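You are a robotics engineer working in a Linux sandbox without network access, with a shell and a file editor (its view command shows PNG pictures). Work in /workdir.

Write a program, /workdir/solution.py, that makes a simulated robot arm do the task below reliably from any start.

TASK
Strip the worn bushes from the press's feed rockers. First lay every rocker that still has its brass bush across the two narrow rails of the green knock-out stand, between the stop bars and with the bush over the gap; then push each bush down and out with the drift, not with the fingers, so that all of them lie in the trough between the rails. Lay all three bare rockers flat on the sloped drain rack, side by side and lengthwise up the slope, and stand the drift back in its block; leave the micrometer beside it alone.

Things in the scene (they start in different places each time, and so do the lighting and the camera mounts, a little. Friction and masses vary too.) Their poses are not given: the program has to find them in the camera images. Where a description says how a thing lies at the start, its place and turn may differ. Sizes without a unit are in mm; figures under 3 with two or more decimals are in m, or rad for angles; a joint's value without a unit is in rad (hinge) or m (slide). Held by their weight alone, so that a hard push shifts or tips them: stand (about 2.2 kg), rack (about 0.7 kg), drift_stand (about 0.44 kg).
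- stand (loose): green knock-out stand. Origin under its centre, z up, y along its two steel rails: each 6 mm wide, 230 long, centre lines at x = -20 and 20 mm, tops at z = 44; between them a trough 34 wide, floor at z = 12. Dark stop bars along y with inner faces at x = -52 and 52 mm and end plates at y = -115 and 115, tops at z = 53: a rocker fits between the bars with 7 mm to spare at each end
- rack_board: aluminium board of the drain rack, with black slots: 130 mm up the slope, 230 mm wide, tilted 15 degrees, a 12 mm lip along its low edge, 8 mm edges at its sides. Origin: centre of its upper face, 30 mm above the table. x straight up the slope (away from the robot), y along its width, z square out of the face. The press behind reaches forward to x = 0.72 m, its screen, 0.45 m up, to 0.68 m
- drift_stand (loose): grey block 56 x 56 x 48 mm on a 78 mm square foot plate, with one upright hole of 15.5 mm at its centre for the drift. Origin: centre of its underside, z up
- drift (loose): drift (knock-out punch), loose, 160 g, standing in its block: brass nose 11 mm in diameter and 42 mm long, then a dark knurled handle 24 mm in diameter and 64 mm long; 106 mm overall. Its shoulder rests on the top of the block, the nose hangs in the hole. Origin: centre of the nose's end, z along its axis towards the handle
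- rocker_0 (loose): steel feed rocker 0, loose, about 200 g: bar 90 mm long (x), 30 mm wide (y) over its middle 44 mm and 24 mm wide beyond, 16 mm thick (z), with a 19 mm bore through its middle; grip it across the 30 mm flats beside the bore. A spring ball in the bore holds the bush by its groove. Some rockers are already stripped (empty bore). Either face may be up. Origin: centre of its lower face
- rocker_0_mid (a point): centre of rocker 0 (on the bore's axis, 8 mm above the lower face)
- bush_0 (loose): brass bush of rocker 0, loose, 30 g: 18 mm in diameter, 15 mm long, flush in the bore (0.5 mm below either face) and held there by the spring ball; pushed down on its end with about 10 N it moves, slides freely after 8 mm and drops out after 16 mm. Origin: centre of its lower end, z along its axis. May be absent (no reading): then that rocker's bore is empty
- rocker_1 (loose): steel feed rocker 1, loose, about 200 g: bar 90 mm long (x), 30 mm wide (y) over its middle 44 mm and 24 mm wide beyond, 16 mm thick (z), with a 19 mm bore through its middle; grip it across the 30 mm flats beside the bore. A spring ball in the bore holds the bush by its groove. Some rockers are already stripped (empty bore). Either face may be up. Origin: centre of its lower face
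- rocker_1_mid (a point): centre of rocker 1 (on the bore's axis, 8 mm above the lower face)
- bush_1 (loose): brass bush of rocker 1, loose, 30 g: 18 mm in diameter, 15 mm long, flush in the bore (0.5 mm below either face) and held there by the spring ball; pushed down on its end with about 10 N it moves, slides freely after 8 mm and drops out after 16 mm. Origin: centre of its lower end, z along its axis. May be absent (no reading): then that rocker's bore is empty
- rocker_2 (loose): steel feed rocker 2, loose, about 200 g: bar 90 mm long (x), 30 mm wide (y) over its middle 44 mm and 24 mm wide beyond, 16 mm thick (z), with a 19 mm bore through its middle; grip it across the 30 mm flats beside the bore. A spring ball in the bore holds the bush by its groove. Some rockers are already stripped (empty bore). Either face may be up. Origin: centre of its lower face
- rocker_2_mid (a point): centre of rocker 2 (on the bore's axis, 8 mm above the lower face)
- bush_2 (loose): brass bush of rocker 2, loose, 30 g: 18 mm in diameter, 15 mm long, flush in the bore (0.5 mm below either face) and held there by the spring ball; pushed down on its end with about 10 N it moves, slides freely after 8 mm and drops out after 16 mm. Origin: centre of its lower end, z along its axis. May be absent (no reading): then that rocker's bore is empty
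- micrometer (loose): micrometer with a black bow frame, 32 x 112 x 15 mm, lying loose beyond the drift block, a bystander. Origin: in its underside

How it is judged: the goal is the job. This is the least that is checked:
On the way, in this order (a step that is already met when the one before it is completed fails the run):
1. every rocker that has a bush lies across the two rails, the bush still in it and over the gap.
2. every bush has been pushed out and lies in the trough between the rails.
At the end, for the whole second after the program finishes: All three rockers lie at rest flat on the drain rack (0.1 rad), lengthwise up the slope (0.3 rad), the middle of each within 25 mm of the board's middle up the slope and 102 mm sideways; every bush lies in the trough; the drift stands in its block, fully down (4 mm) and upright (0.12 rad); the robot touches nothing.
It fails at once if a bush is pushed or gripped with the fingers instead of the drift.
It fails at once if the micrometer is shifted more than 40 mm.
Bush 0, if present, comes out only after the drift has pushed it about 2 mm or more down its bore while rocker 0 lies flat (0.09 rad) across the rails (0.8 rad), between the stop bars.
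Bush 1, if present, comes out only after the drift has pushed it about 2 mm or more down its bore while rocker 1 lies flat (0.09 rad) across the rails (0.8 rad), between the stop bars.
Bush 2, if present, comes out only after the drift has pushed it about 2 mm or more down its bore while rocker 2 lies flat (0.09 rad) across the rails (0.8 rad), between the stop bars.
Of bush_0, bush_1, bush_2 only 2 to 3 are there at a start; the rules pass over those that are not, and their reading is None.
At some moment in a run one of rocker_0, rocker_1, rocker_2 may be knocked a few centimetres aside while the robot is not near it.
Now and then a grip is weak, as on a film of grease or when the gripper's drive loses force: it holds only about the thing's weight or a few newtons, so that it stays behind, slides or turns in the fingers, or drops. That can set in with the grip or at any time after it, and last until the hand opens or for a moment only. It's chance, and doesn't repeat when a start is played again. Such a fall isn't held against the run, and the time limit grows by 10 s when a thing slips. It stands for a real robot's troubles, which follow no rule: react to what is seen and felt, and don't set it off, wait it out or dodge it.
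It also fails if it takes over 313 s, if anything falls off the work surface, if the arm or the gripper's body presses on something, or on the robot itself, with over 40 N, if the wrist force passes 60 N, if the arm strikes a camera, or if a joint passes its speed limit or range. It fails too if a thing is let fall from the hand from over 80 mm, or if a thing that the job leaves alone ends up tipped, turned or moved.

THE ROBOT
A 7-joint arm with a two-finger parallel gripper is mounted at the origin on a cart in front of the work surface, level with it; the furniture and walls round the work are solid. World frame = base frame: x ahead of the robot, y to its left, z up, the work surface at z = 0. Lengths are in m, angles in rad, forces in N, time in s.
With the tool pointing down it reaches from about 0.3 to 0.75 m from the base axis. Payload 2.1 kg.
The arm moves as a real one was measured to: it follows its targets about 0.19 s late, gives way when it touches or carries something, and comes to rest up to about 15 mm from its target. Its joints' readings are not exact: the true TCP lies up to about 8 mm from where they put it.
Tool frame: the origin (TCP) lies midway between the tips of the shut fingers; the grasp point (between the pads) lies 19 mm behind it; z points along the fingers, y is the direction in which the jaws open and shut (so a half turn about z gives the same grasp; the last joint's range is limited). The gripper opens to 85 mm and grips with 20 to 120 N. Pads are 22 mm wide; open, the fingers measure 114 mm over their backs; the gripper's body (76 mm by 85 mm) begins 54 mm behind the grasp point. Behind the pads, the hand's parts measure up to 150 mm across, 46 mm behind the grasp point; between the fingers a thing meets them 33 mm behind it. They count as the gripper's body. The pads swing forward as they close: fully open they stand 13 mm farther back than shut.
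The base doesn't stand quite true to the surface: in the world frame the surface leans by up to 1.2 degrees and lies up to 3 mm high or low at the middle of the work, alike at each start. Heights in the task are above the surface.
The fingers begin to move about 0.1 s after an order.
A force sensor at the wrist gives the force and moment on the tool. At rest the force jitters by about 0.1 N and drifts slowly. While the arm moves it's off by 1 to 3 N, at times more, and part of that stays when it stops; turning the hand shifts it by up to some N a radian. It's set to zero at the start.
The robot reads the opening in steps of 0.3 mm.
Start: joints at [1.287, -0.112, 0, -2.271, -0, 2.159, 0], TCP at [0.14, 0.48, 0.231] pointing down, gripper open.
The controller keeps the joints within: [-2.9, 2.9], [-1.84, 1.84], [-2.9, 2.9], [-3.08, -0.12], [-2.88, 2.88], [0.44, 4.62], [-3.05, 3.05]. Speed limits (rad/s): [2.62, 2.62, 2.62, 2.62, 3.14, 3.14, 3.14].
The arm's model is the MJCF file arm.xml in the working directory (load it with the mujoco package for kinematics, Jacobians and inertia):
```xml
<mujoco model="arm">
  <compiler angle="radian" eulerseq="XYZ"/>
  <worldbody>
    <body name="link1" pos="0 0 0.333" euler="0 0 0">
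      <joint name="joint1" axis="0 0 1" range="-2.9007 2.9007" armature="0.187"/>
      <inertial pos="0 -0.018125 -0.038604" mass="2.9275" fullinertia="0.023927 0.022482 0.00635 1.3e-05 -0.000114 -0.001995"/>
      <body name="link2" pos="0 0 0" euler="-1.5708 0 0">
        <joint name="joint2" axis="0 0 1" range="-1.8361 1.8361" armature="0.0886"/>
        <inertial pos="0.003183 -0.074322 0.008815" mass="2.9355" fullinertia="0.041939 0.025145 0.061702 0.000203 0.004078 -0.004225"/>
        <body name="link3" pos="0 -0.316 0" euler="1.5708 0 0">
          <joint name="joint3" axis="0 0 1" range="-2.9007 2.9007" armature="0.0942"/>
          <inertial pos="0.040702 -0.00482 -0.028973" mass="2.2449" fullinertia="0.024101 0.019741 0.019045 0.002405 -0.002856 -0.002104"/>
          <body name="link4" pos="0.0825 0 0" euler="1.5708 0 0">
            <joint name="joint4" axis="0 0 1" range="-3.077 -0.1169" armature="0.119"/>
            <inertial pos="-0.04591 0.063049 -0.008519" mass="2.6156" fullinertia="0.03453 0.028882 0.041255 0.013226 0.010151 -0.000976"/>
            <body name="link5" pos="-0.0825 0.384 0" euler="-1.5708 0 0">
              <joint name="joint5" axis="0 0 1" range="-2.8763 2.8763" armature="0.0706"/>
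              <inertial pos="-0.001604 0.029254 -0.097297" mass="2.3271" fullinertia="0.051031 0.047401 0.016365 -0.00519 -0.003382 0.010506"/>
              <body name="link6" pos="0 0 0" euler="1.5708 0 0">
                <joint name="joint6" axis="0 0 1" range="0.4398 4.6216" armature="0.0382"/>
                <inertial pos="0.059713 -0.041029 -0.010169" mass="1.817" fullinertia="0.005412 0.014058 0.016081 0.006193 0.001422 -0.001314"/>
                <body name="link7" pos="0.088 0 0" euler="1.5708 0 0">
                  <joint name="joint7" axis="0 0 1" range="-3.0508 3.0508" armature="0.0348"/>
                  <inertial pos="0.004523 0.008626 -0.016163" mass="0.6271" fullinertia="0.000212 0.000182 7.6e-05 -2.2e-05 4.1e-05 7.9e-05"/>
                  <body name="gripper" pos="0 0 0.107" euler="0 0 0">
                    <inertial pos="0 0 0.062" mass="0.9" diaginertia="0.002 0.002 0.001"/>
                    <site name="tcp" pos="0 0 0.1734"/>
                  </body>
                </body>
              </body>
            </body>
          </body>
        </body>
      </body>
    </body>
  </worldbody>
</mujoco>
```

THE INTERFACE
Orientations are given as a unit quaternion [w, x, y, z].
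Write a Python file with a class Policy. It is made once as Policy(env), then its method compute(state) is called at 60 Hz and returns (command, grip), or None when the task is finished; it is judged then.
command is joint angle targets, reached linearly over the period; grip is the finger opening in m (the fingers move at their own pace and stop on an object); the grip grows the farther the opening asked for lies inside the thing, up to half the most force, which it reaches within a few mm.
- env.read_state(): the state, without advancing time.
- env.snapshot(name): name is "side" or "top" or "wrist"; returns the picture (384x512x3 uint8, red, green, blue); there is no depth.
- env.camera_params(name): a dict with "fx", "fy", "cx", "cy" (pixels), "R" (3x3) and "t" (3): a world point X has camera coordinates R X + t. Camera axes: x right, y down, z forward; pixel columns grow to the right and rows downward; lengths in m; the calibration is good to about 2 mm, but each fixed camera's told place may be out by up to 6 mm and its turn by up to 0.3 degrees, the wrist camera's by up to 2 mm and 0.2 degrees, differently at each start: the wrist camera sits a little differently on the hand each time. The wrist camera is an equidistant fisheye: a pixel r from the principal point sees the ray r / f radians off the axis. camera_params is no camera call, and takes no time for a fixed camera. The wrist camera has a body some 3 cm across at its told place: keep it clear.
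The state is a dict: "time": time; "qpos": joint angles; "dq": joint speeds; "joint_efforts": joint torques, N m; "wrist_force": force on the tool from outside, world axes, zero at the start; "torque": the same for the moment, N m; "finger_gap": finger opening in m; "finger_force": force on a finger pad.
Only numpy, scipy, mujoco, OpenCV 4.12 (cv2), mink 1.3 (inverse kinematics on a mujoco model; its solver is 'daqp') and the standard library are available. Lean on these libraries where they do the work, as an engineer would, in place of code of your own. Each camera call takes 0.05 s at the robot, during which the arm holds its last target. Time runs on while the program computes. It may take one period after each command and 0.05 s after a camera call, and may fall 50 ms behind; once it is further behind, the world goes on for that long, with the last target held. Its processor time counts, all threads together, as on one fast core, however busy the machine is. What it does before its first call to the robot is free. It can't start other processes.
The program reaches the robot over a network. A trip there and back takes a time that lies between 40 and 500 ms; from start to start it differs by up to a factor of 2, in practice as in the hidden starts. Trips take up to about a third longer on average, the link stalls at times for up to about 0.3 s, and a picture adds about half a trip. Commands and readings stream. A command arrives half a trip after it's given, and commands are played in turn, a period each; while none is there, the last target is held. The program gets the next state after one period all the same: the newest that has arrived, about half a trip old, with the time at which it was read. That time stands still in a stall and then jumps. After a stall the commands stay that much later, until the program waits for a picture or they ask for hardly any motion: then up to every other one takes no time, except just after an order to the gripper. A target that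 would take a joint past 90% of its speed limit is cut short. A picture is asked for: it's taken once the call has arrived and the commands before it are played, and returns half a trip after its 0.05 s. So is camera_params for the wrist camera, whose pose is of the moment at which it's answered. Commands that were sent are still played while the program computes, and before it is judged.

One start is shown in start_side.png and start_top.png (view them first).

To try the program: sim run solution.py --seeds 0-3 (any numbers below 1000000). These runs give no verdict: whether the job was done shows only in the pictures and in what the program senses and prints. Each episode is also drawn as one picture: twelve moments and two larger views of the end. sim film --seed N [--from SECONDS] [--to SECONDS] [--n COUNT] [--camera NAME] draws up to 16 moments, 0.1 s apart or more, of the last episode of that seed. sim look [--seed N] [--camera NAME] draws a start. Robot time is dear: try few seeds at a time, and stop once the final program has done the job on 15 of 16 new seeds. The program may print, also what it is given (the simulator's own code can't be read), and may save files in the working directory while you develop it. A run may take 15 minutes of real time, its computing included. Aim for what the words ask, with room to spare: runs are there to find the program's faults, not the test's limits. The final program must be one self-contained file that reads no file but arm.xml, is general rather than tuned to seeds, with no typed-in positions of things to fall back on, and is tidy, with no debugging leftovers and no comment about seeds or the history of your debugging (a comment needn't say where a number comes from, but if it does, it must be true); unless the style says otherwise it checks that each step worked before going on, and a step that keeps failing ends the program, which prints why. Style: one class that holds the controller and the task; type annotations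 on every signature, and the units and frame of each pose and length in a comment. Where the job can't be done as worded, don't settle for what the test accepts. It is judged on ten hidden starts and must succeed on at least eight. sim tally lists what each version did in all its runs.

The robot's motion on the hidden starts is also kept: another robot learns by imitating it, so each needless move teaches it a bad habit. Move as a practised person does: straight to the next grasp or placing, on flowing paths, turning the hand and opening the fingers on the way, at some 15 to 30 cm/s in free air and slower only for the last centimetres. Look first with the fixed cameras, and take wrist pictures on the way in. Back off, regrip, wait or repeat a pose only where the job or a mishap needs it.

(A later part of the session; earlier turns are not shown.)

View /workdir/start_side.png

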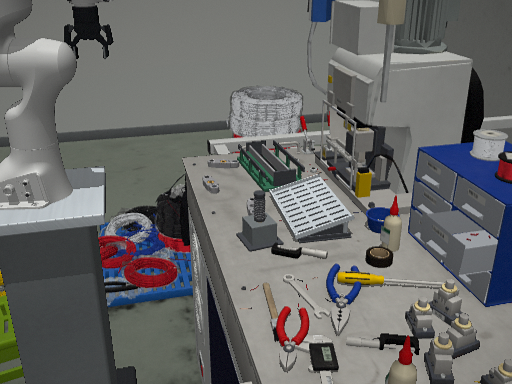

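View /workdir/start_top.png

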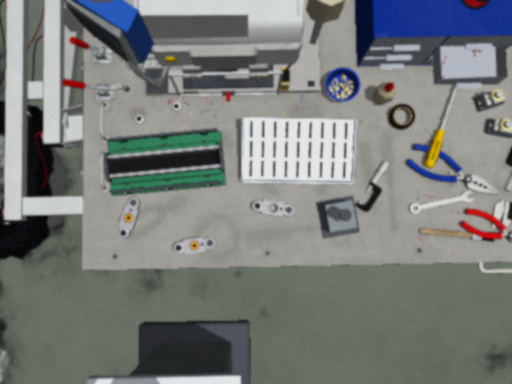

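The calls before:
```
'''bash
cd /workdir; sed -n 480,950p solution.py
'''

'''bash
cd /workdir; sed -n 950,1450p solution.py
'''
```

```text
        radius = np.linalg.norm(self.seen_at(edges[:, :3], eye, taper[1, 2]), axis=1)
        return edges[(edges[:, 2] > SHOULDER - MM) | (radius > taper[1, 0] + MM)]

    def stand_shape(self, eye: Array) -> Array:
        """The stand's rails, near stop bar and green base."""
        return self.stand_edges

    def rack_shape(self, eye: Array) -> Array:
        """The rack's slots."""
        return self.rack_edges

    def plate_shape(self, eye: Array) -> Array:
        """The outline of the block's dark foot plate, where the block does not hide it."""
        plate = self.plate_edges.copy()
        plate[self.on_right(plate, eye), 2] = 0
        plate[:, 3:6] *= -1
        return plate[abs(self.seen_at(plate[:, :3], eye, BLOCK_TOP)).max(axis=1) > 0.029]

    def head_shape(self, eye: Array) -> Array:
        """The far rim of the head of the drift when it stands in the block; block frame."""
        return self.head_edges[self.on_right(self.head_edges, eye)]

    def block_shape(self, eye: Array) -> Array:
        """The block, with the drift if that is thought to be in it."""
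        head = [self.head_shape(eye)] if self.held is not self.drift else []
        return np.vstack([self.plate_shape(eye), self.block_edges, *head])

    # ---------------------------------------------------------------- vision

    def look(self, camera: str) -> View:
        """Take a picture; a wrist picture is taken again if the arm turns out not to have come to rest."""
        for _ in range(3):
            image = self.env.snapshot(camera)
            self.state = self.env.read_state()
            self.planned.extend([self.planned[-1]] * int((0.05 + self.trip) / DT))
            if camera != "wrist" or np.all(abs(self.state["dq"]) < STILL):
                break
        return self.develop(image, camera)

    def develop(self, image: Array, camera: str) -> View:
        """A picture's grey, green and brass cues and its camera; the hand is masked out of a wrist picture."""
        red, green, blue = cv2.split(image.astype(np.float32))
        cues = cv2.merge([(red + green + blue) / 3, 2 * (green - red) / (green + red + 30),
                          2 * (red - blue) / (red + blue + 30)])
        lens = self.lens[camera]
        view = View(cues=cues, clear=np.ones(image.shape[:2], np.uint8), fisheye=camera == "wrist",
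                    focal=np.array([lens["fx"], lens["fy"]]), centre=np.array([lens["cx"], lens["cy"]]),
                    hand=self.hand(), to_camera=np.eye(4), fixture=None)
        view.to_camera[:3, :3], view.to_camera[:3, 3] = lens["R"], lens["t"]
        if view.fisheye:
            view.to_camera = self.mount @ np.linalg.inv(view.hand)
            half = self.state["finger_gap"] / 2 / MM
            boxes = [((-2, -60, 62), (60, 60, 70))]  # mm, hand frame: the palm, then the fingers' links
            for side in (-1, 1):
                boxes += [((-12, side * (half - 1), 1), (12, side * (half + 9), 45)),
                          ((-14, side * (half + 3), 22), (14, side * (half + 18), 50)),
                          ((-19, side * (half + 8), 40), (19, side * (half + 45), 90))]
            for box in boxes:
                self.cover(view, view.hand, self.lattice(*box))
        return view

    def project(self, view: View, points: Array) -> Array:
        """Pixels at which world points appear."""
        rays = self.apply(view.to_camera, points)
        if view.fisheye:
            off_axis = np.hypot(rays[..., 0], rays[..., 1]) + 1e-9
            scale = np.arctan2(off_axis, rays[..., 2]) / off_axis
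        else:
            scale = 1 / rays[..., 2]
        return rays[..., :2] * scale[..., None] * view.focal + view.centre

    @staticmethod
    def eye(view: View, pose: Array) -> Array:
        """The camera's position in a pose's frame."""
        return np.linalg.inv(view.to_camera @ pose)[:3, 3]

    @staticmethod
    def sample(image: Array, pixels: Array) -> Array:
        """The image's values at a 2-D array of pixels; zero outside it."""
        return cv2.remap(image, pixels.astype(np.float32), None, cv2.INTER_LINEAR)

    def cover(self, view: View, pose: Array, points: Array) -> None:
        """Mask out the hull of points given in a pose's frame."""
        pixels = self.project(view, self.apply(pose, points)).round().astype(np.int32)
        cv2.fillConvexPoly(view.clear, cv2.convexHull(pixels), 0)

    def yaws(self, start: float, stop: float, step: float) -> list[Array]:
        """Turns about z from `start` to `stop`."""
        return [self.pose(yaw=yaw) for yaw in np.arange(start, stop + step / 2, step)]

    def search(self, view: View, shape: Shape, plane: Array, reach: float | Vector, attitudes: Sequence[Array],
               count: int = 1) -> list[tuple[Array, float]]:
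        """The best matches of a shape, with scores up to 1, when it is slid over a pose's xy plane.

        `attitudes` are the poses to try, in that plane's frame; `reach` is how far they are slid.
        """
        eye = self.eye(view, plane)
        step = max(MM, np.linalg.norm(eye) / view.focal[0])
        templates, level = [], None
        for attitude in attitudes:
            edges = shape((eye - attitude[:3, 3]) @ attitude[:3, :3])
            ends = self.apply(attitude, np.stack([edges[:, :3], edges[:, :3] + MM * edges[:, 3:6]]))
            level = np.median(ends[..., 2]) if level is None else level
            flat = self.seen_at(ends, eye, level)
            along = flat[1] - flat[0]
            sector = np.round(np.arctan2(along[:, 0], -along[:, 1]) / (np.pi / 8)) % 16
            templates.append((np.column_stack([flat[0] / step, sector, edges[:, 6]]).round().astype(int),
                              edges[:, 7] / edges[:, 7].sum()))

        pad = np.max([abs(points[:, :2]).max(axis=0) for points, _ in templates], axis=0)
        half = np.ceil(np.broadcast_to(reach, 2) / step).astype(int)
        x, y = np.meshgrid(*[np.arange(-n, n + 1) * step for n in half + pad])
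        pixels = self.project(view, self.apply(plane, np.dstack([x, y, np.full_like(x, level)])))
        clear = cv2.erode(self.sample(view.clear, pixels), None)
        gradients = []
        for cue, image in enumerate(cv2.split(cv2.GaussianBlur(self.sample(view.cues, pixels), (0, 0), 0.7))):
            size, direction = cv2.cartToPolar(cv2.Sobel(image, -1, 1, 0, scale=1 / 8),
                                              cv2.Sobel(image, -1, 0, 1, scale=1 / 8))
            if cue == GREY:
                size /= image + 25
            gradients.append((clear * size / (size + 0.03), direction))

        width, height = 2 * half + 1
        scores = np.zeros((len(templates), height, width), np.float32)
        agreement: dict[tuple[int, int], Array] = {}
        for score, (points, weights) in zip(scores, templates):
            for (u, v, sector, cue), weight in zip((points + (*pad, 0, 0)).tolist(), weights.tolist()):
                if (sector, cue) not in agreement:
                    strength, direction = gradients[cue % EITHER]
                    cos = np.cos(direction - np.float32(sector * np.pi / 8))
                    agreement[sector, cue] = strength * (2 * cos * cos - 1 if cue == EITHER else cos * cos * cos)
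                cv2.scaleAdd(agreement[sector, cue][v:v + height, u:u + width], weight, score, score)
        best, found = scores.max(axis=0), []
        for _ in range(count):
            _, peak, _, (u, v) = cv2.minMaxLoc(best)
            offset = (*((u, v) - half) * step, 0)
            found.append((plane @ self.shifted(attitudes[scores[:, v, u].argmax()], offset), peak))
            cv2.circle(best, (u, v), int(0.012 / step), -1, -1)
        return found

    def measure(self, view: View, shape: Shape, pose: Array, span: int) -> Array:
        """Look for a shape's edges within `span` pixels of where a pose puts them.

        One row per edge point: the pixels it moves per move of the pose along and about its own
        axes (6), the pixels it should move, its weight if found, if in sight, and in any case.
        """
        edges = shape(self.eye(view, pose))
        index, cue = np.arange(len(edges)), edges[:, 6].astype(int)
        points = self.apply(pose, edges[:, :3])
        pixels = self.project(view, points)
        slide = (self.project(view, points[:, None] + 1e-4 * pose[:3, :3].T) - pixels[:, None]) / 1e-4
        along = np.einsum("nk,nkj->nj", edges[:, 3:6], slide)
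        along /= np.linalg.norm(along, axis=1, keepdims=True) + 1e-9
        left = along[:, ::-1] * (1, -1)

        offsets = np.arange(-span - 1, span + 1.1, 0.5)
        across = pixels[:, None] + offsets[:, None] * left[:, None]
        profile = np.mean([self.sample(view.cues, across + side * along[:, None])[index, :, cue % EITHER]
                           for side in (-0.7, 0.7)], axis=0)
        profile /= np.where(cue % EITHER == GREY, profile.mean(axis=1) + 25, 1)[:, None]
        slope = profile[:, 2:] - profile[:, :-2]
        slope[cue == EITHER] = abs(slope[cue == EITHER])
        before, peak, after, offsets = slope[:, :-2], slope[:, 1:-1], slope[:, 2:], offsets[2:-2]
        merit = ((peak >= before) & (peak > after) & (peak > 0.015)) * peak / (abs(peak) + 0.05)
        best = index, (merit * np.exp(-(offsets / span) ** 2)).argmax(axis=1)
        before, peak, after, found = before[best], peak[best], after[best], merit[best] > 0
        shift = offsets[best[1]] + found * 0.25 * (before - after) / np.minimum(before - 2 * peak + after, -1e-6)

        in_sight = edges[:, 7] * self.sample(view.clear, pixels[:, None])[:, 0]
        gradient = np.einsum("nkj,nj->nk", slide, left)
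        return np.column_stack([gradient, np.cross(edges[:, :3], gradient), shift,
                                in_sight * found * peak / (abs(peak) + 0.03), in_sight, edges[:, 7]])

    def fit(self, views: Sequence[View], shape: Shape, pose: Array, spread: Vector,
            spans: Sequence[int] = (5, 3, 2, 2), hidden: float = 0.5) -> tuple[Array, float]:
        """Refine a pose on the pictures' edges; also returns the share of them that match.

        `spread` is the expected error of the pose along and about its own axes.
        `hidden` is the share of the edges that may be out of sight without counting as unmatched.
        """
        moved = np.zeros(6)
        for span in spans:
            rows = np.vstack([self.measure(view, shape, pose, span) for view in views])
            jacobian, (shift, weight, in_sight, full) = rows[:, :6] * spread, rows[:, 6:].T
            robust = weight
            for _ in range(4):
                change = np.linalg.solve(jacobian.T * robust @ jacobian + np.eye(6), jacobian.T * robust @ shift - moved)
                residual = jacobian @ change - shift
                robust = weight / (1 + (residual / (0.3 * span)) ** 2) ** 2
            moved += change
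            step = np.eye(4)
            step[:3, 3] = (change * spread)[:3]
            step[:3, :3] = Rotation.from_rotvec((change * spread)[3:]).as_matrix()
            pose = pose @ step
        return pose, float(weight @ np.exp(-residual ** 2) / max(in_sight.sum(), (1 - hidden) * full.sum()))

    def fit_thing(self, views: Sequence[View], thing: Thing, rough: Array, spread: Vector) -> tuple[Array, float]:
        """Fit the drift, or a rocker whichever end is which."""
        starts = [rough] if thing is self.drift else self.flips(rough)[:2]
        hidden = 0.5 if thing is self.held else 0.15
        return max((self.fit(views, thing.shape, start, spread, hidden=hidden) for start in starts),
                   key=lambda hit: hit[1])

    def brass_in_bore(self, view: View, pose: Array) -> float:
        """The share of a rocker's bore that shows brass at about the depth at which a bush sits."""
        points = self.ring((0, 0, np.copysign(5, self.eye(view, pose)[2])), 6.3, 24, BRASS)[:, :3]
        pixels = self.project(view, self.apply(pose, points))
        return float(np.mean(self.sample(view.cues, pixels[:, None])[:, 0, BRASS] > 0.4))

    def slot_contrast(self, view: View, rack: Array) -> float:
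        """How well all the columns of a rack at this pose show dark slots with bright bridges between them."""
        x, y, across = np.meshgrid(np.arange(-2, 3) * 0.0205, np.arange(-4, 5) * RACK_PITCH, np.arange(-2, 3) * MM)
        points = self.apply(rack, np.stack([x, y + across, 0 * x], axis=-1).reshape(-1, 5, 3))
        grey = np.log(self.sample(view.cues, self.project(view, points))[..., GREY].min(axis=1) + 25).reshape(9, 5)
        return float(np.clip(grey[:, 1::2].mean(axis=1) - grey[:, ::2].mean(axis=1), 0, 0.3).mean())

    def count_bushes(self) -> int:
        """The number of bushes that a picture from above shows in the trough."""
        view = self.look("top")
        x, y = np.meshgrid(np.arange(-22, 23) * MM, np.arange(-120, 121) * MM)
        points = self.apply(self.stand_at_first, np.dstack([x, y, np.full_like(x, 0.025)]))
        brass = self.sample(view.cues, self.project(view, points))[..., BRASS] > 0.5
        areas = cv2.connectedComponentsWithStats(brass.astype(np.uint8))[2][1:, cv2.CC_STAT_AREA]  # mm^2
        return int(np.ceil(areas[areas > 40] / 380).sum())

    def survey(self) -> str | None:
        """Find everything in a picture from above; returns what is missing, if anything."""
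        view = self.first_view = self.look("top")
        table, askew = self.pose((*WORK_CENTRE, 0)), self.yaws(-0.36, 0.36, 0.03)
        in_plane = (0.01, 0.01, 1e-4, 1e-3, 1e-3, 0.1)

        rough, score = self.search(view, self.stand_shape, table, WORK_REACH, askew)[0]
        if score < 0.45:
            return "the stand"
        self.stand.pose, _ = self.fit([view], self.stand_shape, rough, in_plane, (3, 2))
        self.stand_at_first = self.stand.pose
        self.cover(view, self.stand.pose, self.lattice((-55, -118, 0), (55, 118, 53)))

        slope = self.pose((0, 0, RACK_HEIGHT), pitch=-RACK_SLOPE)
        rough, score = self.search(view, self.rack_shape, table, WORK_REACH, [turn @ slope for turn in askew])[0]
        if score < 0.35:
            return "the rack"
        rack, _ = self.fit([view], self.rack_shape, rough, in_plane, (2, 2))
        self.rack.pose = max((rack @ self.pose((0, column * RACK_PITCH, 0)) for column in range(-2, 3)),
                             key=lambda pose: self.slot_contrast(view, pose))
        self.cover(view, self.rack.pose, self.lattice((-63, -113, 0), (63, 113, 0)))

        plates = self.search(view, self.plate_shape, table, WORK_REACH, self.yaws(0, np.pi / 2, 0.08), 4)
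        self.block.pose, score = max((self.search(view, self.block_shape, plate, 0.008, self.yaws(-0.04, 0.04, 0.04))[0]
                                      for plate, _ in plates), key=lambda hit: hit[1])
        if score < 0.35:
            return "the drift's block"
        self.drift.pose = self.standing()
        self.cover(view, self.block.pose, self.lattice((-39, -39, 0), (39, 39, 48)))

        for pose, score in self.search(view, self.rocker_shape, self.raised(table, ROCKER_HALF), WORK_REACH,
                                       self.yaws(0, np.pi, 0.08), 12):
            if score > 0.35 and all(np.linalg.norm(pose[:2, 3] - other[:2, 3]) > 0.04 for other in self.spare_places):
                rocker = self.rockers[len(self.spare_places)]
                rocker.pose, rocker.bush = pose, self.brass_in_bore(view, pose) > 0.5
                self.spare_places.append(pose)
                if len(self.spare_places) == len(self.rockers):
                    return None
        return "three rockers"

    def locate(self, view: View, fixture: Thing) -> bool:
        """Update a fixture's pose from a wrist picture; False if it has never been seen from close by."""
        best, plane = 0.42, self.pose(fixture.pose[:3, 3])
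        attitude = np.linalg.inv(plane) @ fixture.pose
        wide = (0.035, 0.011 if fixture is self.rack else 0.035)  # the rack's slots repeat sideways
        stages = [(0.011, 0.025, 1), (wide, 0.1, 3)] if fixture.seen else [(wide, 0.025, 3), (wide, 0.1, 3)]
        for reach, turn, count in stages:
            attitudes = [yaw @ attitude for yaw in self.yaws(-turn, turn, 0.025)]
            for rough, _ in self.search(view, fixture.shape, plane, reach, attitudes, count):
                pose, match = self.fit([view], fixture.shape, rough, (0.01, 0.01, 0.01, 0.005, 0.005, 0.05))
                if match > best:
                    best, fixture.pose, view.fixture = match, pose, fixture
            if best > 0.53:
                break
        if view.fixture is self.stand and not self.stand.seen:  # the top camera is out by as much for the others
            for other in (self.rack, self.block, self.drift):
                other.pose = self.shifted(other.pose, (self.stand.pose - self.stand_at_first)[:3, 3])
        fixture.seen |= view.fixture is fixture
        return fixture.seen

    def spot(self, view: View, thing: Thing, sought: bool = False) -> bool:
        """Update a loose thing's pose from a wrist picture.

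        If it is missing although it is sought or in plain sight, it is first in doubt and next time lost.
        """
        flat = thing is not self.drift and abs(thing.pose[2, 2]) > 0.9
        plane = thing.pose if flat else self.pose(thing.pose[:3, 3])
        attitude, spread = np.linalg.inv(plane) @ thing.pose, [0.01, 0.01, 0.01, 0.01, 0.02, 0.05]
        if thing is self.drift:
            spread[3:5] = 0.1, 0.1
        elif flat and view.fixture is not None and view.fixture is self.support(thing.pose):
            local = self.lying(thing.pose, self.seat(view.fixture, 0))
            x, y, z, yaw = self.coordinates(local)[:4]
            if abs(z) < 0.006 and self.tilt(local) < 0.07:
                plane, spread[2] = self.seat(view.fixture, 0) @ self.pose((x, y, 0), yaw), 0.001
        others = [other.pose for other in self.rockers
                  if flat and other is not thing and other is not self.held and not other.lost]

        def gap(one: Array, other: Array) -> float:
            spine = np.outer(np.linspace(-0.033, 0.033, 7), (1, 0, 0))
            return cdist(self.apply(one, spine), self.apply(other, spine)).min()

        def candidates(reach: float, turn: float, count: int) -> list[tuple[Array, float]]:
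            attitudes = [yaw @ attitude for yaw in self.yaws(-turn, turn, 0.07)]
            fits = [self.fit_thing([view], thing, rough, spread)
                    for rough, _ in self.search(view, thing.shape, plane, reach, attitudes, count)]
            return [hit for hit in fits if all(gap(hit[0], other) > 0.009 for other in others)]

        # The farther from where it was expected, the better the match has to be.
        pose, match = (candidates(0.024, 0.14, 1) or [(plane, 0.0)])[0]
        local = self.lying(pose, plane)
        found = match > (0.33 if not flat else 0.42 if abs(local[1, 3]) < 0.004 and abs(local[1, 0]) < 0.06 else 0.5)
        if flat and match < 0.58:  # if a part of it matches, it can only have swung about that part
            wider = [hit for hit in candidates(0.08, 1.54, 6) if not found or gap(hit[0], pose) < 0.015]
            other = max(wider or [(plane, 0.0)], key=lambda hit: hit[1])
            if other[1] > (0.58 if found else match):
                (pose, match), found = other, other[1] > 0.58
        in_sight, full = self.measure(view, thing.shape, thing.pose, 2)[:, 8:].sum(axis=0)
        if found:
            thing.pose, thing.seen, thing.lost = pose, True, False
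            thing.bush |= flat and match > 0.5 and self.brass_in_bore(view, pose) > 0.7
        elif sought or in_sight > 0.65 * full:
            thing.pose, thing.seen, thing.lost = pose if match > 0.45 else thing.pose, False, not thing.seen
        return found

    def spot_near(self, view: View, position: Array, radius: float) -> None:
        """Update all the rockers that lie within a radius of a world position."""
        for rocker in self.rockers:
            if rocker is not self.held and np.linalg.norm(rocker.pose[:2, 3] - position[:2]) < radius:
                self.spot(view, rocker)

    def check_grip(self, view: View) -> bool:
        """Update the held thing's pose in the hand from a wrist picture, and mask the thing out."""
        thing = self.held
        loose = (0.005, 0.003, 0.005, 0.02, 0.05, 0.02)
        if self.weak:
            spread = loose
        elif thing is self.drift:
            spread = (0.001, 0.002, 0.004, 0.005, 0.02, 1e-4) if self.tilt(self.grasp.in_hand) < 0.2 else loose
        else:
            spread = (0.003, 0.003, 0.002, 0.005, 0.003, 0.005)
        pose, match = self.fit([view], thing.shape, view.hand @ self.grasp.in_hand, spread, (7, 5, 3, 2))
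        if match < 0.45:  # it has slid down between the pads or turned about them
            pads = self.pose((0, 0, 0.02 if thing is self.drift else 0.006))
            slips = [self.pose((0, 0, -slide)) @ pads @ self.pose(pitch=turn) @ np.linalg.inv(pads) @ self.grasp.in_hand
                     for slide in np.arange(0, 0.045 if thing is self.drift else 0.013, 0.006)
                     for turn in np.arange(-1.2, 1.21, 0.1)]
            rough, _ = self.search(view, thing.shape, view.hand, (0.012, 0.003), slips)[0]
            slipped = self.fit_thing([view], thing, rough, loose)
            if slipped[1] > match + 0.1:
                pose, match = slipped
        if match > 0.35:
            self.in_hand = np.linalg.inv(view.hand) @ pose
        if match > 0.5 and not self.weak:  # it is centred between the pads, so any offset is the camera's own
            self.mount = self.mount @ self.pose((0, self.in_hand[1, 3], 0))
            self.in_hand[1, 3], view.to_camera = 0, self.mount @ np.linalg.inv(view.hand)
        self.cover(view, view.hand @ self.in_hand, thing.hull)
        return match > 0.35

    def cover_known(self, view: View) -> None:
        """Mask out the loose things whose places are known."""
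        for thing in (*self.rockers, self.drift):
            if not thing.lost:
                self.cover(view, thing.pose, 0.8 * thing.hull)

    def suspects(self, view: View, thing: Thing) -> list[Array]:
        """Rough poses at which a picture from above may show a fallen thing, where it differs from the first."""
        view.to_camera = view.to_camera @ self.pose((self.stand_at_first - self.stand.pose)[:3, 3])
        change = np.log((view.cues[..., GREY] + 25) / (self.first_view.cues[..., GREY] + 25))
        change = cv2.GaussianBlur(change - np.median(change), (0, 0), 1)
        view.clear = cv2.dilate((abs(change) > 0.07).astype(np.uint8), None, iterations=3)
        self.cover_known(view)
        if thing is self.drift:
            turns, slants = self.yaws(0, 2 * np.pi, 0.08), [(pitch, 0) for pitch in (np.pi / 2, 1.1, 0.7)]
        else:
            turns, slants = self.yaws(0, np.pi, 0.08), itertools.product((0, 0.6), (0, 0.6, np.pi / 2))
        attitudes = [turn @ self.pose(pitch=pitch, roll=roll) for pitch, roll in slants for turn in turns]
        poses: list[Array] = []
        for pose, _ in self.search(view, thing.shape, self.pose((*WORK_CENTRE, 0.03)), WORK_REACH, attitudes, 12):
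            if all(np.linalg.norm(pose[:2, 3] - other[:2, 3]) > 0.035 for other in poses):
                poses.append(pose)
        return poses[:3]

    def identify(self, views: Sequence[View], thing: Thing, rough: Array, eye: Array) -> tuple[Array, float]:
        """Fit a thing, however it lies, to wrist pictures; `rough` was seen from the world position `eye`."""
        if thing is self.drift:
            axis, slants = 2, [(pitch, 0) for pitch in (1.85, np.pi / 2, 1.3, 1.05, 0.8, 0.55)]
        else:
            axis, slants = 0, itertools.product((0, -0.35, 0.35, -0.7, 0.7), (0, -0.6, 0.6, np.pi / 2))
        yaw = np.arctan2(rough[1, axis], rough[0, axis])
        turns, spread = self.yaws(yaw - 0.24, yaw + 0.24, 0.08), (0.01, 0.01, 0.01, 0.15, 0.15, 0.15)
        starts = []
        for (pitch, roll), z in itertools.product(slants, np.arange(0.012, 0.09, 0.012)):
            attitudes = [turn @ self.pose(pitch=pitch, roll=roll) for turn in turns]
            plane = self.pose((*self.seen_at(rough[:3, 3], eye, z), z))
            pose, score = self.search(views[0], thing.shape, plane, 0.015, attitudes)[0]
            plane = self.pose(pose[:3, 3])
            score += self.search(views[1], thing.shape, plane, 0.004, [np.linalg.inv(plane) @ pose])[0][1]
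            starts.append((pose, score))
        return max((self.fit_thing(views, thing, self.fit_thing(views, thing, pose, spread)[0], spread)
                    for pose, _ in sorted(starts, key=lambda start: -start[1])[:16]), key=lambda hit: hit[1])

    def find(self, thing: Thing) -> Steps:
        """Find a fallen thing: first from above, then in two wrist pictures."""
        yield from self.travel(self.home)
        above, hits = self.look("top"), []
        for rough in self.suspects(above, thing):
            views = []
            for side in (1, -1):
                yield from self.travel(self.pose((min(rough[0, 3] + 0.04, 0.62), rough[1, 3] + side * 0.04, 0.16)))
                views.append(self.look("wrist"))
                self.cover_known(views[-1])
            hits.append(self.identify(views, thing, rough, self.eye(above, np.eye(4))))
            if hits[-1][1] > 0.48:
                break
        pose, match = max(hits, key=lambda hit: hit[1])
        if match > 0.36:
            thing.pose, thing.seen, thing.lost = pose, True, False

    # ---------------------------------------------------------------- planning

    def build_solids(self) -> None:
        """A model of the things and the hand as boxes and rods, for clearances; mm, each in its own frame."""
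        def box(*corners: float) -> str:
            low, high = np.reshape(corners, (2, 3)) * MM
            return '<geom type="box" pos="{} {} {}" size="{} {} {}"/>'.format(*(low + high) / 2, *abs(high - low) / 2)

        def rod(radius: float, bottom: float, top: float) -> str:
            return f'<geom type="cylinder" fromto="0 0 {bottom * MM} 0 0 {top * MM}" size="{radius * MM}"/>'

        rocker = box(-22, -15, -8, 22, 15, 8) + box(-44, -12, -8, 44, 12, 8)
        finger = box(-11, 0, 0, 11, 9, 38) + box(-12, 4, 9, 12, 15, 50) + box(-19, 8, 40, 19, 33, 70)
        solids = {
            "table": box(-1000, -1000, -50, 1000, 1000, 0),
            "press": box(720, -1000, 0, 1000, 1000, 900) + box(680, -1000, 450, 1000, 1000, 900),
            "stand": box(-57, -120, 0, 57, 120, 12) + "".join(
                box(s * 17, -115, 12, s * 23, 115, 44) + box(s * 52, -117, 12, s * 57, 117, 53)
                + box(-32, s * 115, 12, 32, s * 121, 53) for s in (-1, 1)),
            "rack": box(-65, -115, -10, 65, 115, 0) + box(-69, -119, -4, -65, 119, 12) + "".join(
                box(-65, s * 115, -4, 65, s * 119, 8) for s in (-1, 1)),
            "block": box(-39, -39, 0, 39, 39, 7) + box(-28, -28, 0, 28, 28, 48),
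            "drift": rod(5.5, -74, -32) + rod(12, -32, 32),
            "rocker 1": rocker, "rocker 2": rocker, "rocker 3": rocker, "left": finger, "right": finger,
            "hand": box(-20, -35, 52, 20, 35, 73) + box(-20, -69, 68, 20, 69, 115) + box(-38, -43, 73, 38, 43, 173)
            + rod(48, 173, 380) + box(-99, -3, 122, -38, 37, 173),
        }
        bodies = "".join(f'<body name="{name}"><freejoint name="{name}"/>{geoms}</body>' for name, geoms in solids.items())
        self.solids = mujoco.MjModel.from_xml_string(
            f'<mujoco><default><geom margin="0.006"/></default><worldbody>{bodies}</worldbody></mujoco>')
        self.layout = mujoco.MjData(self.solids)

    def put_solid(self, name: str, pose: Array) -> None:
        """Place one of the solids."""
        place = self.layout.joint(name).qpos
        place[:3] = pose[:3, 3]
        mujoco.mju_mat2Quat(place[3:], pose[:3, :3].flatten())

    def arrange_solids(self, subject: Thing) -> None:
        """Place the solids as the things lie; if the subject lies on the table, it gives the table's height."""
        table, lowest = self.stand.pose[2, 3], self.apply(subject.pose, subject.hull)[:, 2].min()
        self.put_solid("table", self.pose((0, 0, lowest if lowest < table + 0.008 else table)))
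        for thing in (self.stand, self.rack, self.block, self.drift, *self.rockers):
            away = thing is self.held or getattr(thing, "lost", False)
            self.put_solid(thing.name, self.shifted(thing.pose, (0, 0, -1 * away)))

    def clearance(self, movers: dict[str, Array]) -> float:
```

```text
    def clearance(self, movers: dict[str, Array]) -> float:
        """The least distance, up to 6 mm, from the named solids at the given poses to all the others."""
        before = self.layout.qpos.copy()
        for name in ("hand", "left", "right"):
            self.layout.joint(name).qpos[2] = 9
        for name, pose in movers.items():
            self.put_solid(name, pose)
        mujoco.mj_kinematics(self.solids, self.layout)
        mujoco.mj_collision(self.solids, self.layout)
        self.layout.qpos[:] = before
        moving = np.isin(self.solids.geom_bodyid[self.layout.contact.geom], [self.solids.body(name).id for name in movers])
        return float(self.layout.contact.dist[moving[:, 0] != moving[:, 1]].min(initial=0.006))

    def hand_solids(self, hand: Array, opening: float) -> dict[str, Array]:
        """Poses of the hand's solids."""
        left, right = (self.shifted(hand, side * opening / 2 * hand[:3, 1]) for side in (1, -1))
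        return {"hand": hand, "left": left, "right": right * (-1, -1, 1, 1)}

    def reachable(self, goal: Array) -> bool:
        """Whether the arm can follow a straight path from its last waypoint to a hand pose."""
        start, end = self.path[-1], self.coordinates(goal)
        if self.tilt(goal) < 0.3 and abs(end[3]) < 1.8:
            return True
        arm, step = mink.Configuration(self.model, self.arm.q), max(self.duration(start, end, FAST), 0.8) / 24
        for waypoint in np.linspace(start, end, 24):
            self.follow(arm, waypoint, step)
            error = np.linalg.norm(self.reach_task.compute_error(arm))
            if error > 0.05:
                return False
        return bool(error < 0.003)

    def grasp_table(self, rows: list[tuple[Array, Vector, float, float, float, float]]) -> SimpleNamespace:
        """Grasps from rows of the hand's turn and a point on its axis (both in the thing's frame),
        the fingertips' depth beyond that point, the thing's width, the opening and the drawback."""
        turns, points, depths, widths, openings, drawbacks = map(np.array, zip(*rows))
        turns[:, :3, 3] = points - depths[:, None] * turns[:, :3, 2]
        return SimpleNamespace(hands=turns, depths=depths, widths=widths, openings=openings, drawbacks=drawbacks)

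    def rocker_grasps(self) -> SimpleNamespace:
        """All the ways to grip a rocker."""
        rows = []
        for roll, lean, flip, play in itertools.product(np.arange(4) * np.pi / 2, np.arange(-3, 4) * 0.3,
                                                        (0, np.pi), (0.016, 0.008)):
            if round(np.cos(roll)):  # across the flats or across an end
                places = [(x, 0.030 if abs(x) < 0.03 else 0.024, depth)
                          for depth in (0.0045, 0.0015, -0.0015, BRIM) if depth != BRIM or lean == 0
                          for x in (0, -0.01, 0.01, -0.018, 0.018, -0.025, 0.025, -0.035, 0.035)]
            else:                    # across the faces, well clear of the bush
                places = [(x, 0.016, depth) for depth in (0.002, -0.003) for x in (-0.03, 0.03) if abs(lean) < 0.4]
            turn = self.pose(roll=roll) @ self.pose(pitch=lean) @ self.pose(yaw=flip)
            rows += [(turn, (x, 0, 0), depth, width, width + play,
                      25 * abs(x) + 80 * (0.0045 - depth) + 0.5 * (depth == BRIM) + 1.5 * abs(lean) - 25 * play)
                     for x, width, depth in places]
        return self.grasp_table(rows)

    def drift_grasps(self) -> SimpleNamespace:
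        """All the ways to grip the drift's handle; with a positive lean it hides the nose from the camera."""
        rows = []
        for spin, lean in itertools.product(np.arange(24) * np.pi / 12, np.arange(-6, 7) * 0.2):
            turn = self.pose(yaw=spin, pitch=lean)
            rows += [(turn, (0, 0, z), depth, 0.024, 0.024 + play,
                      20 * abs(z) + 30 * (0.015 - depth) + 1.2 * abs(lean) + 1.5 * (lean > 0.1) - 20 * play)
                     for z in (0, 0.015, -0.015) for depth in (0.015, 0.008, 0.004) for play in (0.022, 0.008)]
        return self.grasp_table(rows)

    def plan_grasp(self, thing: Thing, hovering: bool) -> Grasp | None:
        """The plainest grasp that the hand can come down to freely; if it hovers there already, as it is turned."""
        self.arrange_solids(thing)
        hands = thing.pose @ thing.grasps.hands
        turn = np.arccos(np.clip(hands[:, :3, 0] @ self.stand.pose[:3, 0], -1, 1))
        cost = thing.grasps.drawbacks + 0.1 * turn + 2 * (1 - hands[:, 2, 2])
        if hovering:
            cost += 1.5 * (np.einsum("nij,ij->n", hands[:, :3, :3], self.waypoint()[:3, :3]) < 1 + 2 * np.cos(0.29))
        if thing is self.drift:  # level jaws roll it least
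            cost += abs(hands[:, 2, 1])
        for index in np.argsort(cost):
            hand, width, opening = hands[index], thing.grasps.widths[index], thing.grasps.openings[index]
            way = [(0, width + 0.0025), (0, opening), (0.015, opening), (0.035, opening), (0.06, opening)]
            if (hand[2, 2] > np.cos(0.85)
                    and all(self.clearance(self.hand_solids(self.raised(hand, height), gap)) > 0.001
                            for height, gap in way) and self.reachable(hand)):
                return Grasp(hand=hand, width=width, opening=opening, depth=thing.grasps.depths[index])
        return None

    def seat(self, fixture: Thing, y: float) -> Array:
        """The pose in which a rocker is to lie at a y of the stand or the rack."""
        x, z = (0, RAIL_TOP) if fixture is self.stand else (-0.012, 0)
        return fixture.pose @ self.pose((x, y, z + ROCKER_HALF))

    def seats(self, fixture: Thing, near: Array) -> list[Array]:
        """Poses for a rocker on the stand or the rack: the three regular ones first, then by nearness."""
        y_near = self.apply(np.linalg.inv(fixture.pose), near)[1]
        numbers = sorted(range(-13, 14), key=lambda n: (n % 10 != 0, abs(n / 10 * SPACING - y_near)))
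        return [self.seat(fixture, n / 10 * SPACING) for n in numbers]

    def plan_placing(self, targets: Iterable[Array]) -> Grasp | None:
        """The hand's pose and opening to leave the held rocker at the first of the poses that has room."""
        self.arrange_solids(self.held)
        targets = list(targets)
        for (play, room), target in itertools.product(((0.016, 0.003), (0.008, 0.0005)), targets):
            hand = max((flip @ np.linalg.inv(self.in_hand) for flip in self.flips(target)),
                       key=lambda hand: 3 * hand[2, 2] + hand[:3, 0] @ self.stand.pose[:3, 0])
            lifted = self.shifted(hand, 0.0035 * target[:3, 2])
            solids = self.hand_solids(lifted, self.grasp.width + play) | {self.held.name: lifted @ self.in_hand}
            if self.tilt(hand) < 0.85 and self.clearance(solids) > room and self.reachable(hand):
                return Grasp(hand=hand, opening=self.grasp.width + play, target=target)
        return None

    def spare_poses(self) -> list[Array]:
        """Poses in which the held rocker could be left on the table: level, or else as near to it as may be."""
        poses, table = [], self.stand.pose[2, 3]
        for slant, place in itertools.product((0, 0.3, 0.6, 0.8), self.spare_places):
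            for yaw, (pitch, roll) in itertools.product((0, np.pi / 2), {(slant, 0), (-slant, 0), (0, slant), (0, -slant)}):
                pose = self.pose((min(place[0, 3], self.stand.pose[0, 3] - 0.13), place[1, 3], 0), yaw, pitch, roll)
                poses.append(self.shifted(pose, (0, 0, table - self.apply(pose, self.held.hull)[:, 2].min())))
        return poses

    def plan_slide(self, rocker: Thing) -> Array:
        """The world offset by which to slide a rocker to have room to grip it; on a fixture, only sideways."""
        fixture, pose = self.support(rocker.pose), self.lying(rocker.pose, np.eye(4))
        if fixture is None:
            directions = [turn[:3, 0] for turn in self.yaws(0, 5.8, np.pi / 6)]
        else:
            directions = [fixture.pose[:3, 1], -fixture.pose[:3, 1]]
        self.arrange_solids(rocker)
        self.put_solid(rocker.name, self.pose((0, 0, -1)))

        def merit(offset: Array) -> float:
            room = self.clearance(self.hand_solids(self.shifted(pose, offset), 0.052))
            squeeze = min(self.clearance({rocker.name: self.raised(self.shifted(pose, share * offset), 0.004)})
                          for share in (0.4, 0.7, 1))
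            return room + 2 * squeeze - 0.05 * np.linalg.norm(offset)

        return max((distance * direction for distance in (0.012, 0.02, 0.03, 0.045) for direction in directions), key=merit)

    # ---------------------------------------------------------------- the state of the job

    def support(self, pose: Array) -> Thing | None:
        """The stand or the rack if a pose is over it, else None for the table."""
        for fixture in (self.stand, self.rack):
            if np.all(abs(self.apply(np.linalg.inv(fixture.pose), pose[:3, 3])[:2]) < (0.06, 0.115)):
                return fixture
        return None

    def standing(self) -> Array:
        """Pose of the drift when it is fully down in its block, facing as the stand does."""
        yaw = self.coordinates(self.stand.pose)[3] - self.coordinates(self.block.pose)[3]
        return self.block.pose @ self.pose((0, 0, BLOCK_TOP - SHOULDER), yaw)

    def in_block(self) -> bool:
        """Whether the drift's pose is that of standing in its block."""
        local = np.linalg.inv(self.standing()) @ self.drift.pose
        return bool(not self.drift.lost and np.linalg.norm(local[:3, 3]) < 0.009 and self.tilt(local) < 0.2)

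    def in_place(self, rocker: Thing) -> bool:
        """Whether a rocker lies as it should for now: on the rails if it has a bush, else on the rack."""
        if rocker.lost or not rocker.seen or rocker is self.held:
            return False
        local = self.lying(rocker.pose, self.seat(self.stand if rocker.bush else self.rack, 0))
        x, y, z, yaw = self.coordinates(local)[:4]
        along = abs(x) < 0.0073 and abs(yaw) < 0.5 if rocker.bush else -0.013 < x < 0.032 and abs(yaw) < 0.2
        return bool(along and abs(y) < 0.103 and abs(z) < 0.005 and self.tilt(local) < 0.07)

    def note_drop(self) -> None:
        """Note where the thing that has slipped out of the hand is likely to be."""
        thing, self.held, self.load, self.touching = self.held, None, 0.0, False
        thing.seen, falling = False, self.hand() @ self.in_hand
        if np.linalg.norm(falling[:2, 3] - thing.pose[:2, 3]) < 0.03:
            return
        if thing is self.drift:
            thing.pose = self.standing()
            thing.lost = np.linalg.norm(falling[:2, 3] - thing.pose[:2, 3]) > 0.02
            if thing.lost:  # keep clear of it as if it stood on the stand
                thing.pose = self.pose((*falling[:2, 3], RAIL_TOP - NOSE_END))
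            return
        fixture = self.support(falling)
        frame = self.raised(self.stand.pose, ROCKER_HALF) if fixture is None else self.seat(fixture, 0)
        x, y, _, yaw = self.coordinates(self.lying(falling, frame))[:4]
        thing.pose = frame @ self.pose((x, y, 0), yaw)

    # ---------------------------------------------------------------- steps; each returns its trouble, if any

    def pick(self, thing: Thing) -> Steps:
        """Look at a rocker or the drift from close by and, unless it is fine where it is, grip it."""
        if thing.lost:
            yield from self.find(thing)
            if thing.lost:
                return "it is nowhere to be found"
            if thing is self.drift and self.in_block():
                thing.pose = self.standing()
        grasp = self.plan_grasp(thing, False) or Grasp(hand=self.pose(thing.pose[:3, 3]), opening=0.046)
        top = self.apply(thing.pose, thing.hull)[:, 2].max()
        height = max(self.stand.pose[2, 3] + CLEAR_HEIGHT, top + 0.025) - grasp.hand[2, 3]
        hover = self.raised(grasp.hand, height / grasp.hand[2, 2])
        self.opening = grasp.opening
        yield from self.travel(hover)

        view = self.look("wrist")
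        if thing is self.drift and self.in_block():
            self.locate(view, self.block)
            thing.pose, thing.seen = self.standing(), True
            thing.lost = self.search(view, self.head_shape, self.block.pose, 0.004, [np.eye(4)])[0][1] < 0.35
        else:
            if (fixture := self.support(thing.pose)) is not None:
                self.locate(view, fixture)
            self.spot(view, thing, sought=True)
            for other in self.rockers:
                if other is not thing and np.linalg.norm(other.pose[:2, 3] - thing.pose[:2, 3]) < 0.12:
                    self.spot(view, other)
        if thing.lost or not thing.seen:
            return "it is not where it was"
        if self.next_step()[1] is not thing and (self.in_block() if thing is self.drift else self.in_place(thing)):
            return None

        grasp = self.plan_grasp(thing, True)
        if grasp is None:
            if thing is not self.drift and abs(thing.pose[2, 2]) > 0.93:
                yield from self.slide(thing)
            return "there was no room for the fingers"
        if not self.poised(grasp.hand, grasp.hand[:3, 2]):
            return "it has moved"
        self.opening = grasp.opening
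        if grasp.depth == BRIM:
            yield from self.feel_brim(thing, grasp)
        if not (yield from self.lower(grasp.hand)):
            return "the fingers met something"
        if not (yield from self.grip(thing, grasp)):
            yield from self.release(grasp.opening)
            return "the fingers got no firm hold"
        return None

    def slide(self, rocker: Thing) -> Steps:
        """Press the fingertips on a rocker's two ends, clear of its bore, and slide it to a free place."""
        offset = self.plan_slide(rocker)
        hand = max((flip @ self.pose((0, 0, ROCKER_HALF - 0.004), np.pi / 2) for flip in self.flips(rocker.pose)),
                   key=lambda hand: 9 * hand[2, 2] + hand[0, 0])
        self.opening = 0.056
        yield from self.travel(self.raised(hand, 0.045))
        self.touching = True
        height = yield from self.touch_down(hand, hand[:3, 2], 0.015)
        self.load = -9.0
        yield from self.rest(15)
        yield from self.move(self.shifted(self.raised(hand, height), 1.15 * offset), 0.05)
        yield from self.rest()
        self.load = 0.0
        yield from self.rest(12)
        self.touching = False
        rocker.pose, rocker.seen = self.shifted(rocker.pose, offset), False

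    def feel_brim(self, rocker: Thing, grasp: Grasp) -> Steps:
        """Touch a rocker's upper face with the fingertips, and correct its pose and a grasp of its brim by that."""
        self.opening = grasp.width - 0.006
        face = self.raised(grasp.hand, ROCKER_HALF + BRIM)
        error = yield from self.touch_down(face, face[:3, 2], 0.014)
        rocker.pose = self.shifted(rocker.pose, error * face[:3, 2])
        grasp.hand = self.raised(grasp.hand, error - 0.0013)
        yield from self.move(self.raised(face, error + 0.003), SLOW)
        self.opening = grasp.opening
        yield from self.rest(2 * BLEND)

    def lay(self, rocker: Thing) -> Steps:
        """Lay the held rocker on the stand if it has its bush, else on the rack."""
        if self.weak and np.linalg.norm(self.hand()[:2, 3] - self.grasp.hand[:2, 3]) < 0.025:
            yield from self.move(self.shifted(self.grasp.hand, 0.03 * UP), NEAR)
            yield from self.rest()
            yield from self.touch_down(self.grasp.hand, UP, 0.02)
            yield from self.release(self.grasp.opening)
            return "put it back for a better grip"
        fixture = self.stand if rocker.bush else self.rack
        placing = self.plan_placing(self.seats(fixture, rocker.pose[:3, 3]))
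        if placing is not None:
            rise = (0.04 if rocker.bush else 0.055) * placing.target[:3, 2]
            if not (yield from self.travel(self.shifted(placing.hand, rise), self.weakens)):
                return "the grip is weak"
            view = self.look("wrist")
            known = self.check_grip(view)
            if not self.locate(view, fixture):
                return f"the {fixture.name} is not to be seen"
            self.spot_near(view, fixture.pose[:3, 3], 0.12)
            if any(not other.seen and self.support(other.pose) is fixture for other in self.rockers):
                # The held rocker may hide where that one has gone.
                y = self.apply(np.linalg.inv(fixture.pose), placing.target[:3, 3])[1]
                yield from self.travel(self.shifted(self.waypoint(), fixture.pose[:3, :3] @ (0.04, -np.sign(y) * 0.06, 0.02)))
                view = self.look("wrist")
                self.cover(view, view.hand @ self.in_hand, rocker.hull)
                self.locate(view, fixture)
                self.spot_near(view, fixture.pose[:3, 3], 0.12)
            placing = self.plan_placing(self.seats(fixture, placing.target[:3, 3])) if known else None
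        aside = placing is None
        if aside:
            placing = self.plan_placing(self.spare_poses())
            if placing is None:
                return "there is nowhere to put it"
        up = UP if aside else placing.target[:3, 2]
        if aside or not self.poised(placing.hand, up):
            yield from self.travel(self.shifted(placing.hand, 0.045 * up))
        height = yield from self.touch_down(placing.hand, up, 0.04 if aside else 0.014)
        yield from self.release(placing.opening)
        if aside or abs(height) > 0.006:
            rocker.seen = False
            return "laid it aside for now" if aside else "it did not land as expected"
        rocker.pose = placing.target
        return None

    def aim(self, frame: Array, position: Vector, yaw: float = 0.0) -> Array:
        """Hand pose that holds the drift along a frame's z, the nose's end at a position in that frame."""
        return frame @ self.pose(np.add(position, (0, 0, -NOSE_END)), yaw) @ np.linalg.inv(self.in_hand)

    def punch(self, rocker: Thing) -> Steps:
        """Push a seated rocker's bush out with the held drift."""
        def above_bore(height: float, aside: float = 0.0) -> Array:
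            centre = self.apply(np.linalg.inv(self.stand.pose), rocker.pose[:3, 3])
            return self.aim(self.stand.pose, centre + (0, aside, ROCKER_HALF + height))

        # Look from a little to one side, where the nose does not hide the rocker.
        side = np.sign((self.path[-1][:3] - rocker.pose[:3, 3]) @ self.stand.pose[:3, 1])
        if not (yield from self.travel(above_bore(0.028, side * 0.022), self.weakens)):
            return "the grip is weak"
        view = self.look("wrist")
        self.check_grip(view)
        self.locate(view, self.stand)
        self.spot_near(view, self.stand.pose[:3, 3], 0.12)
        if not all(self.in_place(other) for other in self.rockers if other.bush):
            return "a rocker has left its seat"
        if not self.fit_to_punch():
            return "the drift has shifted in the fingers"

        # A bush that resists bends the soft arm, so the stroke may have to be ordered deeper.
        jammed, bore = self.resistance(UP, 25), above_bore(0)
        yield from self.move(above_bore(0.014), NEAR)
        yield from self.move(bore, SLOW, jammed)
        self.touching = True
        yield from self.move(above_bore(-0.018), 0.045, jammed)
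        yield from self.rest(int((0.45 + self.trip) / DT), lambda: self.height_above(bore, UP) < -0.012)
        yield from self.move(above_bore(-0.05), TOUCH, lambda: jammed() or self.height_above(bore, UP) < -0.012)
        rocker.bush = self.height_above(bore, UP) > -0.012
        if self.weakens():  # the drift sinks onto the bush and would stay behind: grip it anew in the bore
            self.drift.pose = above_bore(-0.035) @ self.in_hand
            yield from self.grip(self.drift, self.grasp)
        yield from self.move(above_bore(0.008), NEAR)
        self.touching = False
        return "the bush did not give way" if rocker.bush else None

    def fit_to_punch(self) -> bool:
        """Whether the drift sits firmly and straight in the hand."""
        return not self.weak and self.tilt(self.in_hand) < 0.2 and self.in_hand[2, 3] > -0.005

    def return_drift(self) -> Steps:
        """Stand the held drift in its block, tilting the hand if the drift sits askew in it."""
        def above_hole(height: float, aside: Vector = (0, 0)) -> Array:
            return self.aim(self.standing(), (*aside, SHOULDER + height), yaw)

        self.arrange_solids(self.drift)
        turn = self.path[-1][3] if self.tilt(self.in_hand) > 0.2 else 0.0
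        for yaw in sorted(np.arange(-8, 8) * np.pi / 8, key=lambda yaw: abs(yaw - turn)):
            if (all(self.clearance(self.hand_solids(above_hole(height), 0.046)) > 0.003 for height in (-0.042, 0.03))
                    and self.reachable(above_hole(0.033))):
                break
        else:
            return "the hand cannot hold it upright over the block"
        yield from self.travel(above_hole(0.033, (0.012, 0)))
        view = self.look("wrist")
        self.check_grip(view)
        self.locate(view, self.block)

        # If the nose lands beside the hole, feel for it in two rings.
        yield from self.move(above_hole(0.016), NEAR)
        rings = np.vstack([np.zeros(8), self.ring((0, 0, 0), 3.8, 6, GREY), self.ring((0, 0, 0), 7, 10, GREY)])
        for number, aside in enumerate(rings[:, :2]):
            bottom = above_hole(NOSE_END - SHOULDER, aside)
            height = yield from self.touch_down(bottom, UP, 0.048 if number else 0.055)
            if height < 0.027:
                yield from self.release(0.046)
                self.drift.pose, self.drift.seen = self.standing(), abs(height) < 0.006
                return None
            yield from self.move(self.shifted(bottom, (height + 0.008) * UP), SLOW)
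            yield from self.rest()
        return "it missed the hole"

    def inspect(self) -> Steps:
        """Draw the hand back from the rack and check the rockers on it."""
        y = np.clip(self.apply(np.linalg.inv(self.rack.pose), self.path[-1][:3])[1], -SPACING, SPACING)
        yield from self.travel(self.raised(self.seat(self.rack, y), 0.08))
        view = self.look("wrist")
        self.locate(view, self.rack)
        for rocker in self.rockers:
            self.spot(view, rocker, sought=True)
        return None if all(map(self.in_place, self.rockers)) else "a rocker is out of place"

    # ---------------------------------------------------------------- the job

    def next_step(self) -> tuple[str, Thing | None]:
        """The first thing that is still to be done, and to what."""
        def nearest(rockers: list[Thing]) -> Thing:
            return min(rockers, key=lambda rocker: np.linalg.norm(rocker.pose[:3, 3] - self.path[-1][:3]))

        astray = [rocker for rocker in self.rockers if not self.in_place(rocker)]
        bushed = [rocker for rocker in self.rockers if rocker.bush]
        unseated = [rocker for rocker in astray if rocker.bush]
        if self.held is self.drift:
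            if bushed and not unseated and self.fit_to_punch():
                return "punch", nearest(bushed)
            return "return", self.drift
        if self.held is not None:
            return "lay", self.held
        if not (self.drift.seen and self.in_block()) or (bushed and not unseated):
            return "pick", self.drift
        if not astray:
            return "inspect", None
        # A rocker that is out of place where the others are to go is put right first.
        due, fixture = (unseated, self.stand) if bushed else (astray, self.rack)
        in_the_way = [rocker for rocker in due if rocker.lost or self.support(rocker.pose) is fixture]
        return "pick", nearest(in_the_way or due)

    def watch(self, step: Steps) -> Steps:
        """Carry out a step, but break it off if the fingers shut on the place of the held thing."""
        while self.held is None or self.state["finger_gap"] > self.grasp.width - 0.007:
            try:
                next(step)
            except StopIteration as end:
                return end.value
            yield
        self.note_drop()
        return "it slipped out"

    def job(self) -> Steps:
        """Always do the first thing that is still to be done; returns how the job ended."""
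        self.home = self.hand()
        self.arm.update(self.state["qpos"])
        self.planned.extend([self.arm.q] * self.planned.maxlen)
        self.path.extend([self.coordinates(self.home)] * BLEND)
        asked = self.state["time"]
        self.lens = {camera: self.env.camera_params(camera) for camera in ("top", "wrist")}
        self.mount[:3, :3], self.mount[:3, 3] = self.lens["wrist"]["R"], self.lens["wrist"]["t"]
        self.mount = self.mount @ self.home
        self.trip = float(np.clip(self.env.read_state()["time"] - asked, 0.07, 0.6))
        if missing := self.survey():
            return f"Stopped: cannot find {missing}."

        bushes = sum(rocker.bush for rocker in self.rockers)
        steps = {"pick": self.pick, "lay": self.lay, "punch": self.punch,
                 "return": lambda _: self.return_drift(), "inspect": lambda _: self.inspect()}
        attempts: dict[str, float] = defaultdict(float)
        while True:
            verb, thing = self.next_step()
            name = verb if thing is None else f"{verb} {thing.name}"
            trouble = yield from self.watch(steps[verb](thing))
            attempts[name] += 1 if trouble else 0.5
            if trouble:
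                print(f"{self.state['time']:.1f} s, {name}: {trouble}")
            elif verb == "inspect":
                if (count := self.count_bushes()) < bushes:
                    return f"Stopped: all is put away, but only {count} of {bushes} bushes are to be seen in the trough."
                return "Done: the bushes are in the trough, the rockers on the rack and the drift in its block."
            if attempts[name] > TRIES:
                return f"Stopped: '{name}' keeps failing ({trouble or 'it does not last'})."
```

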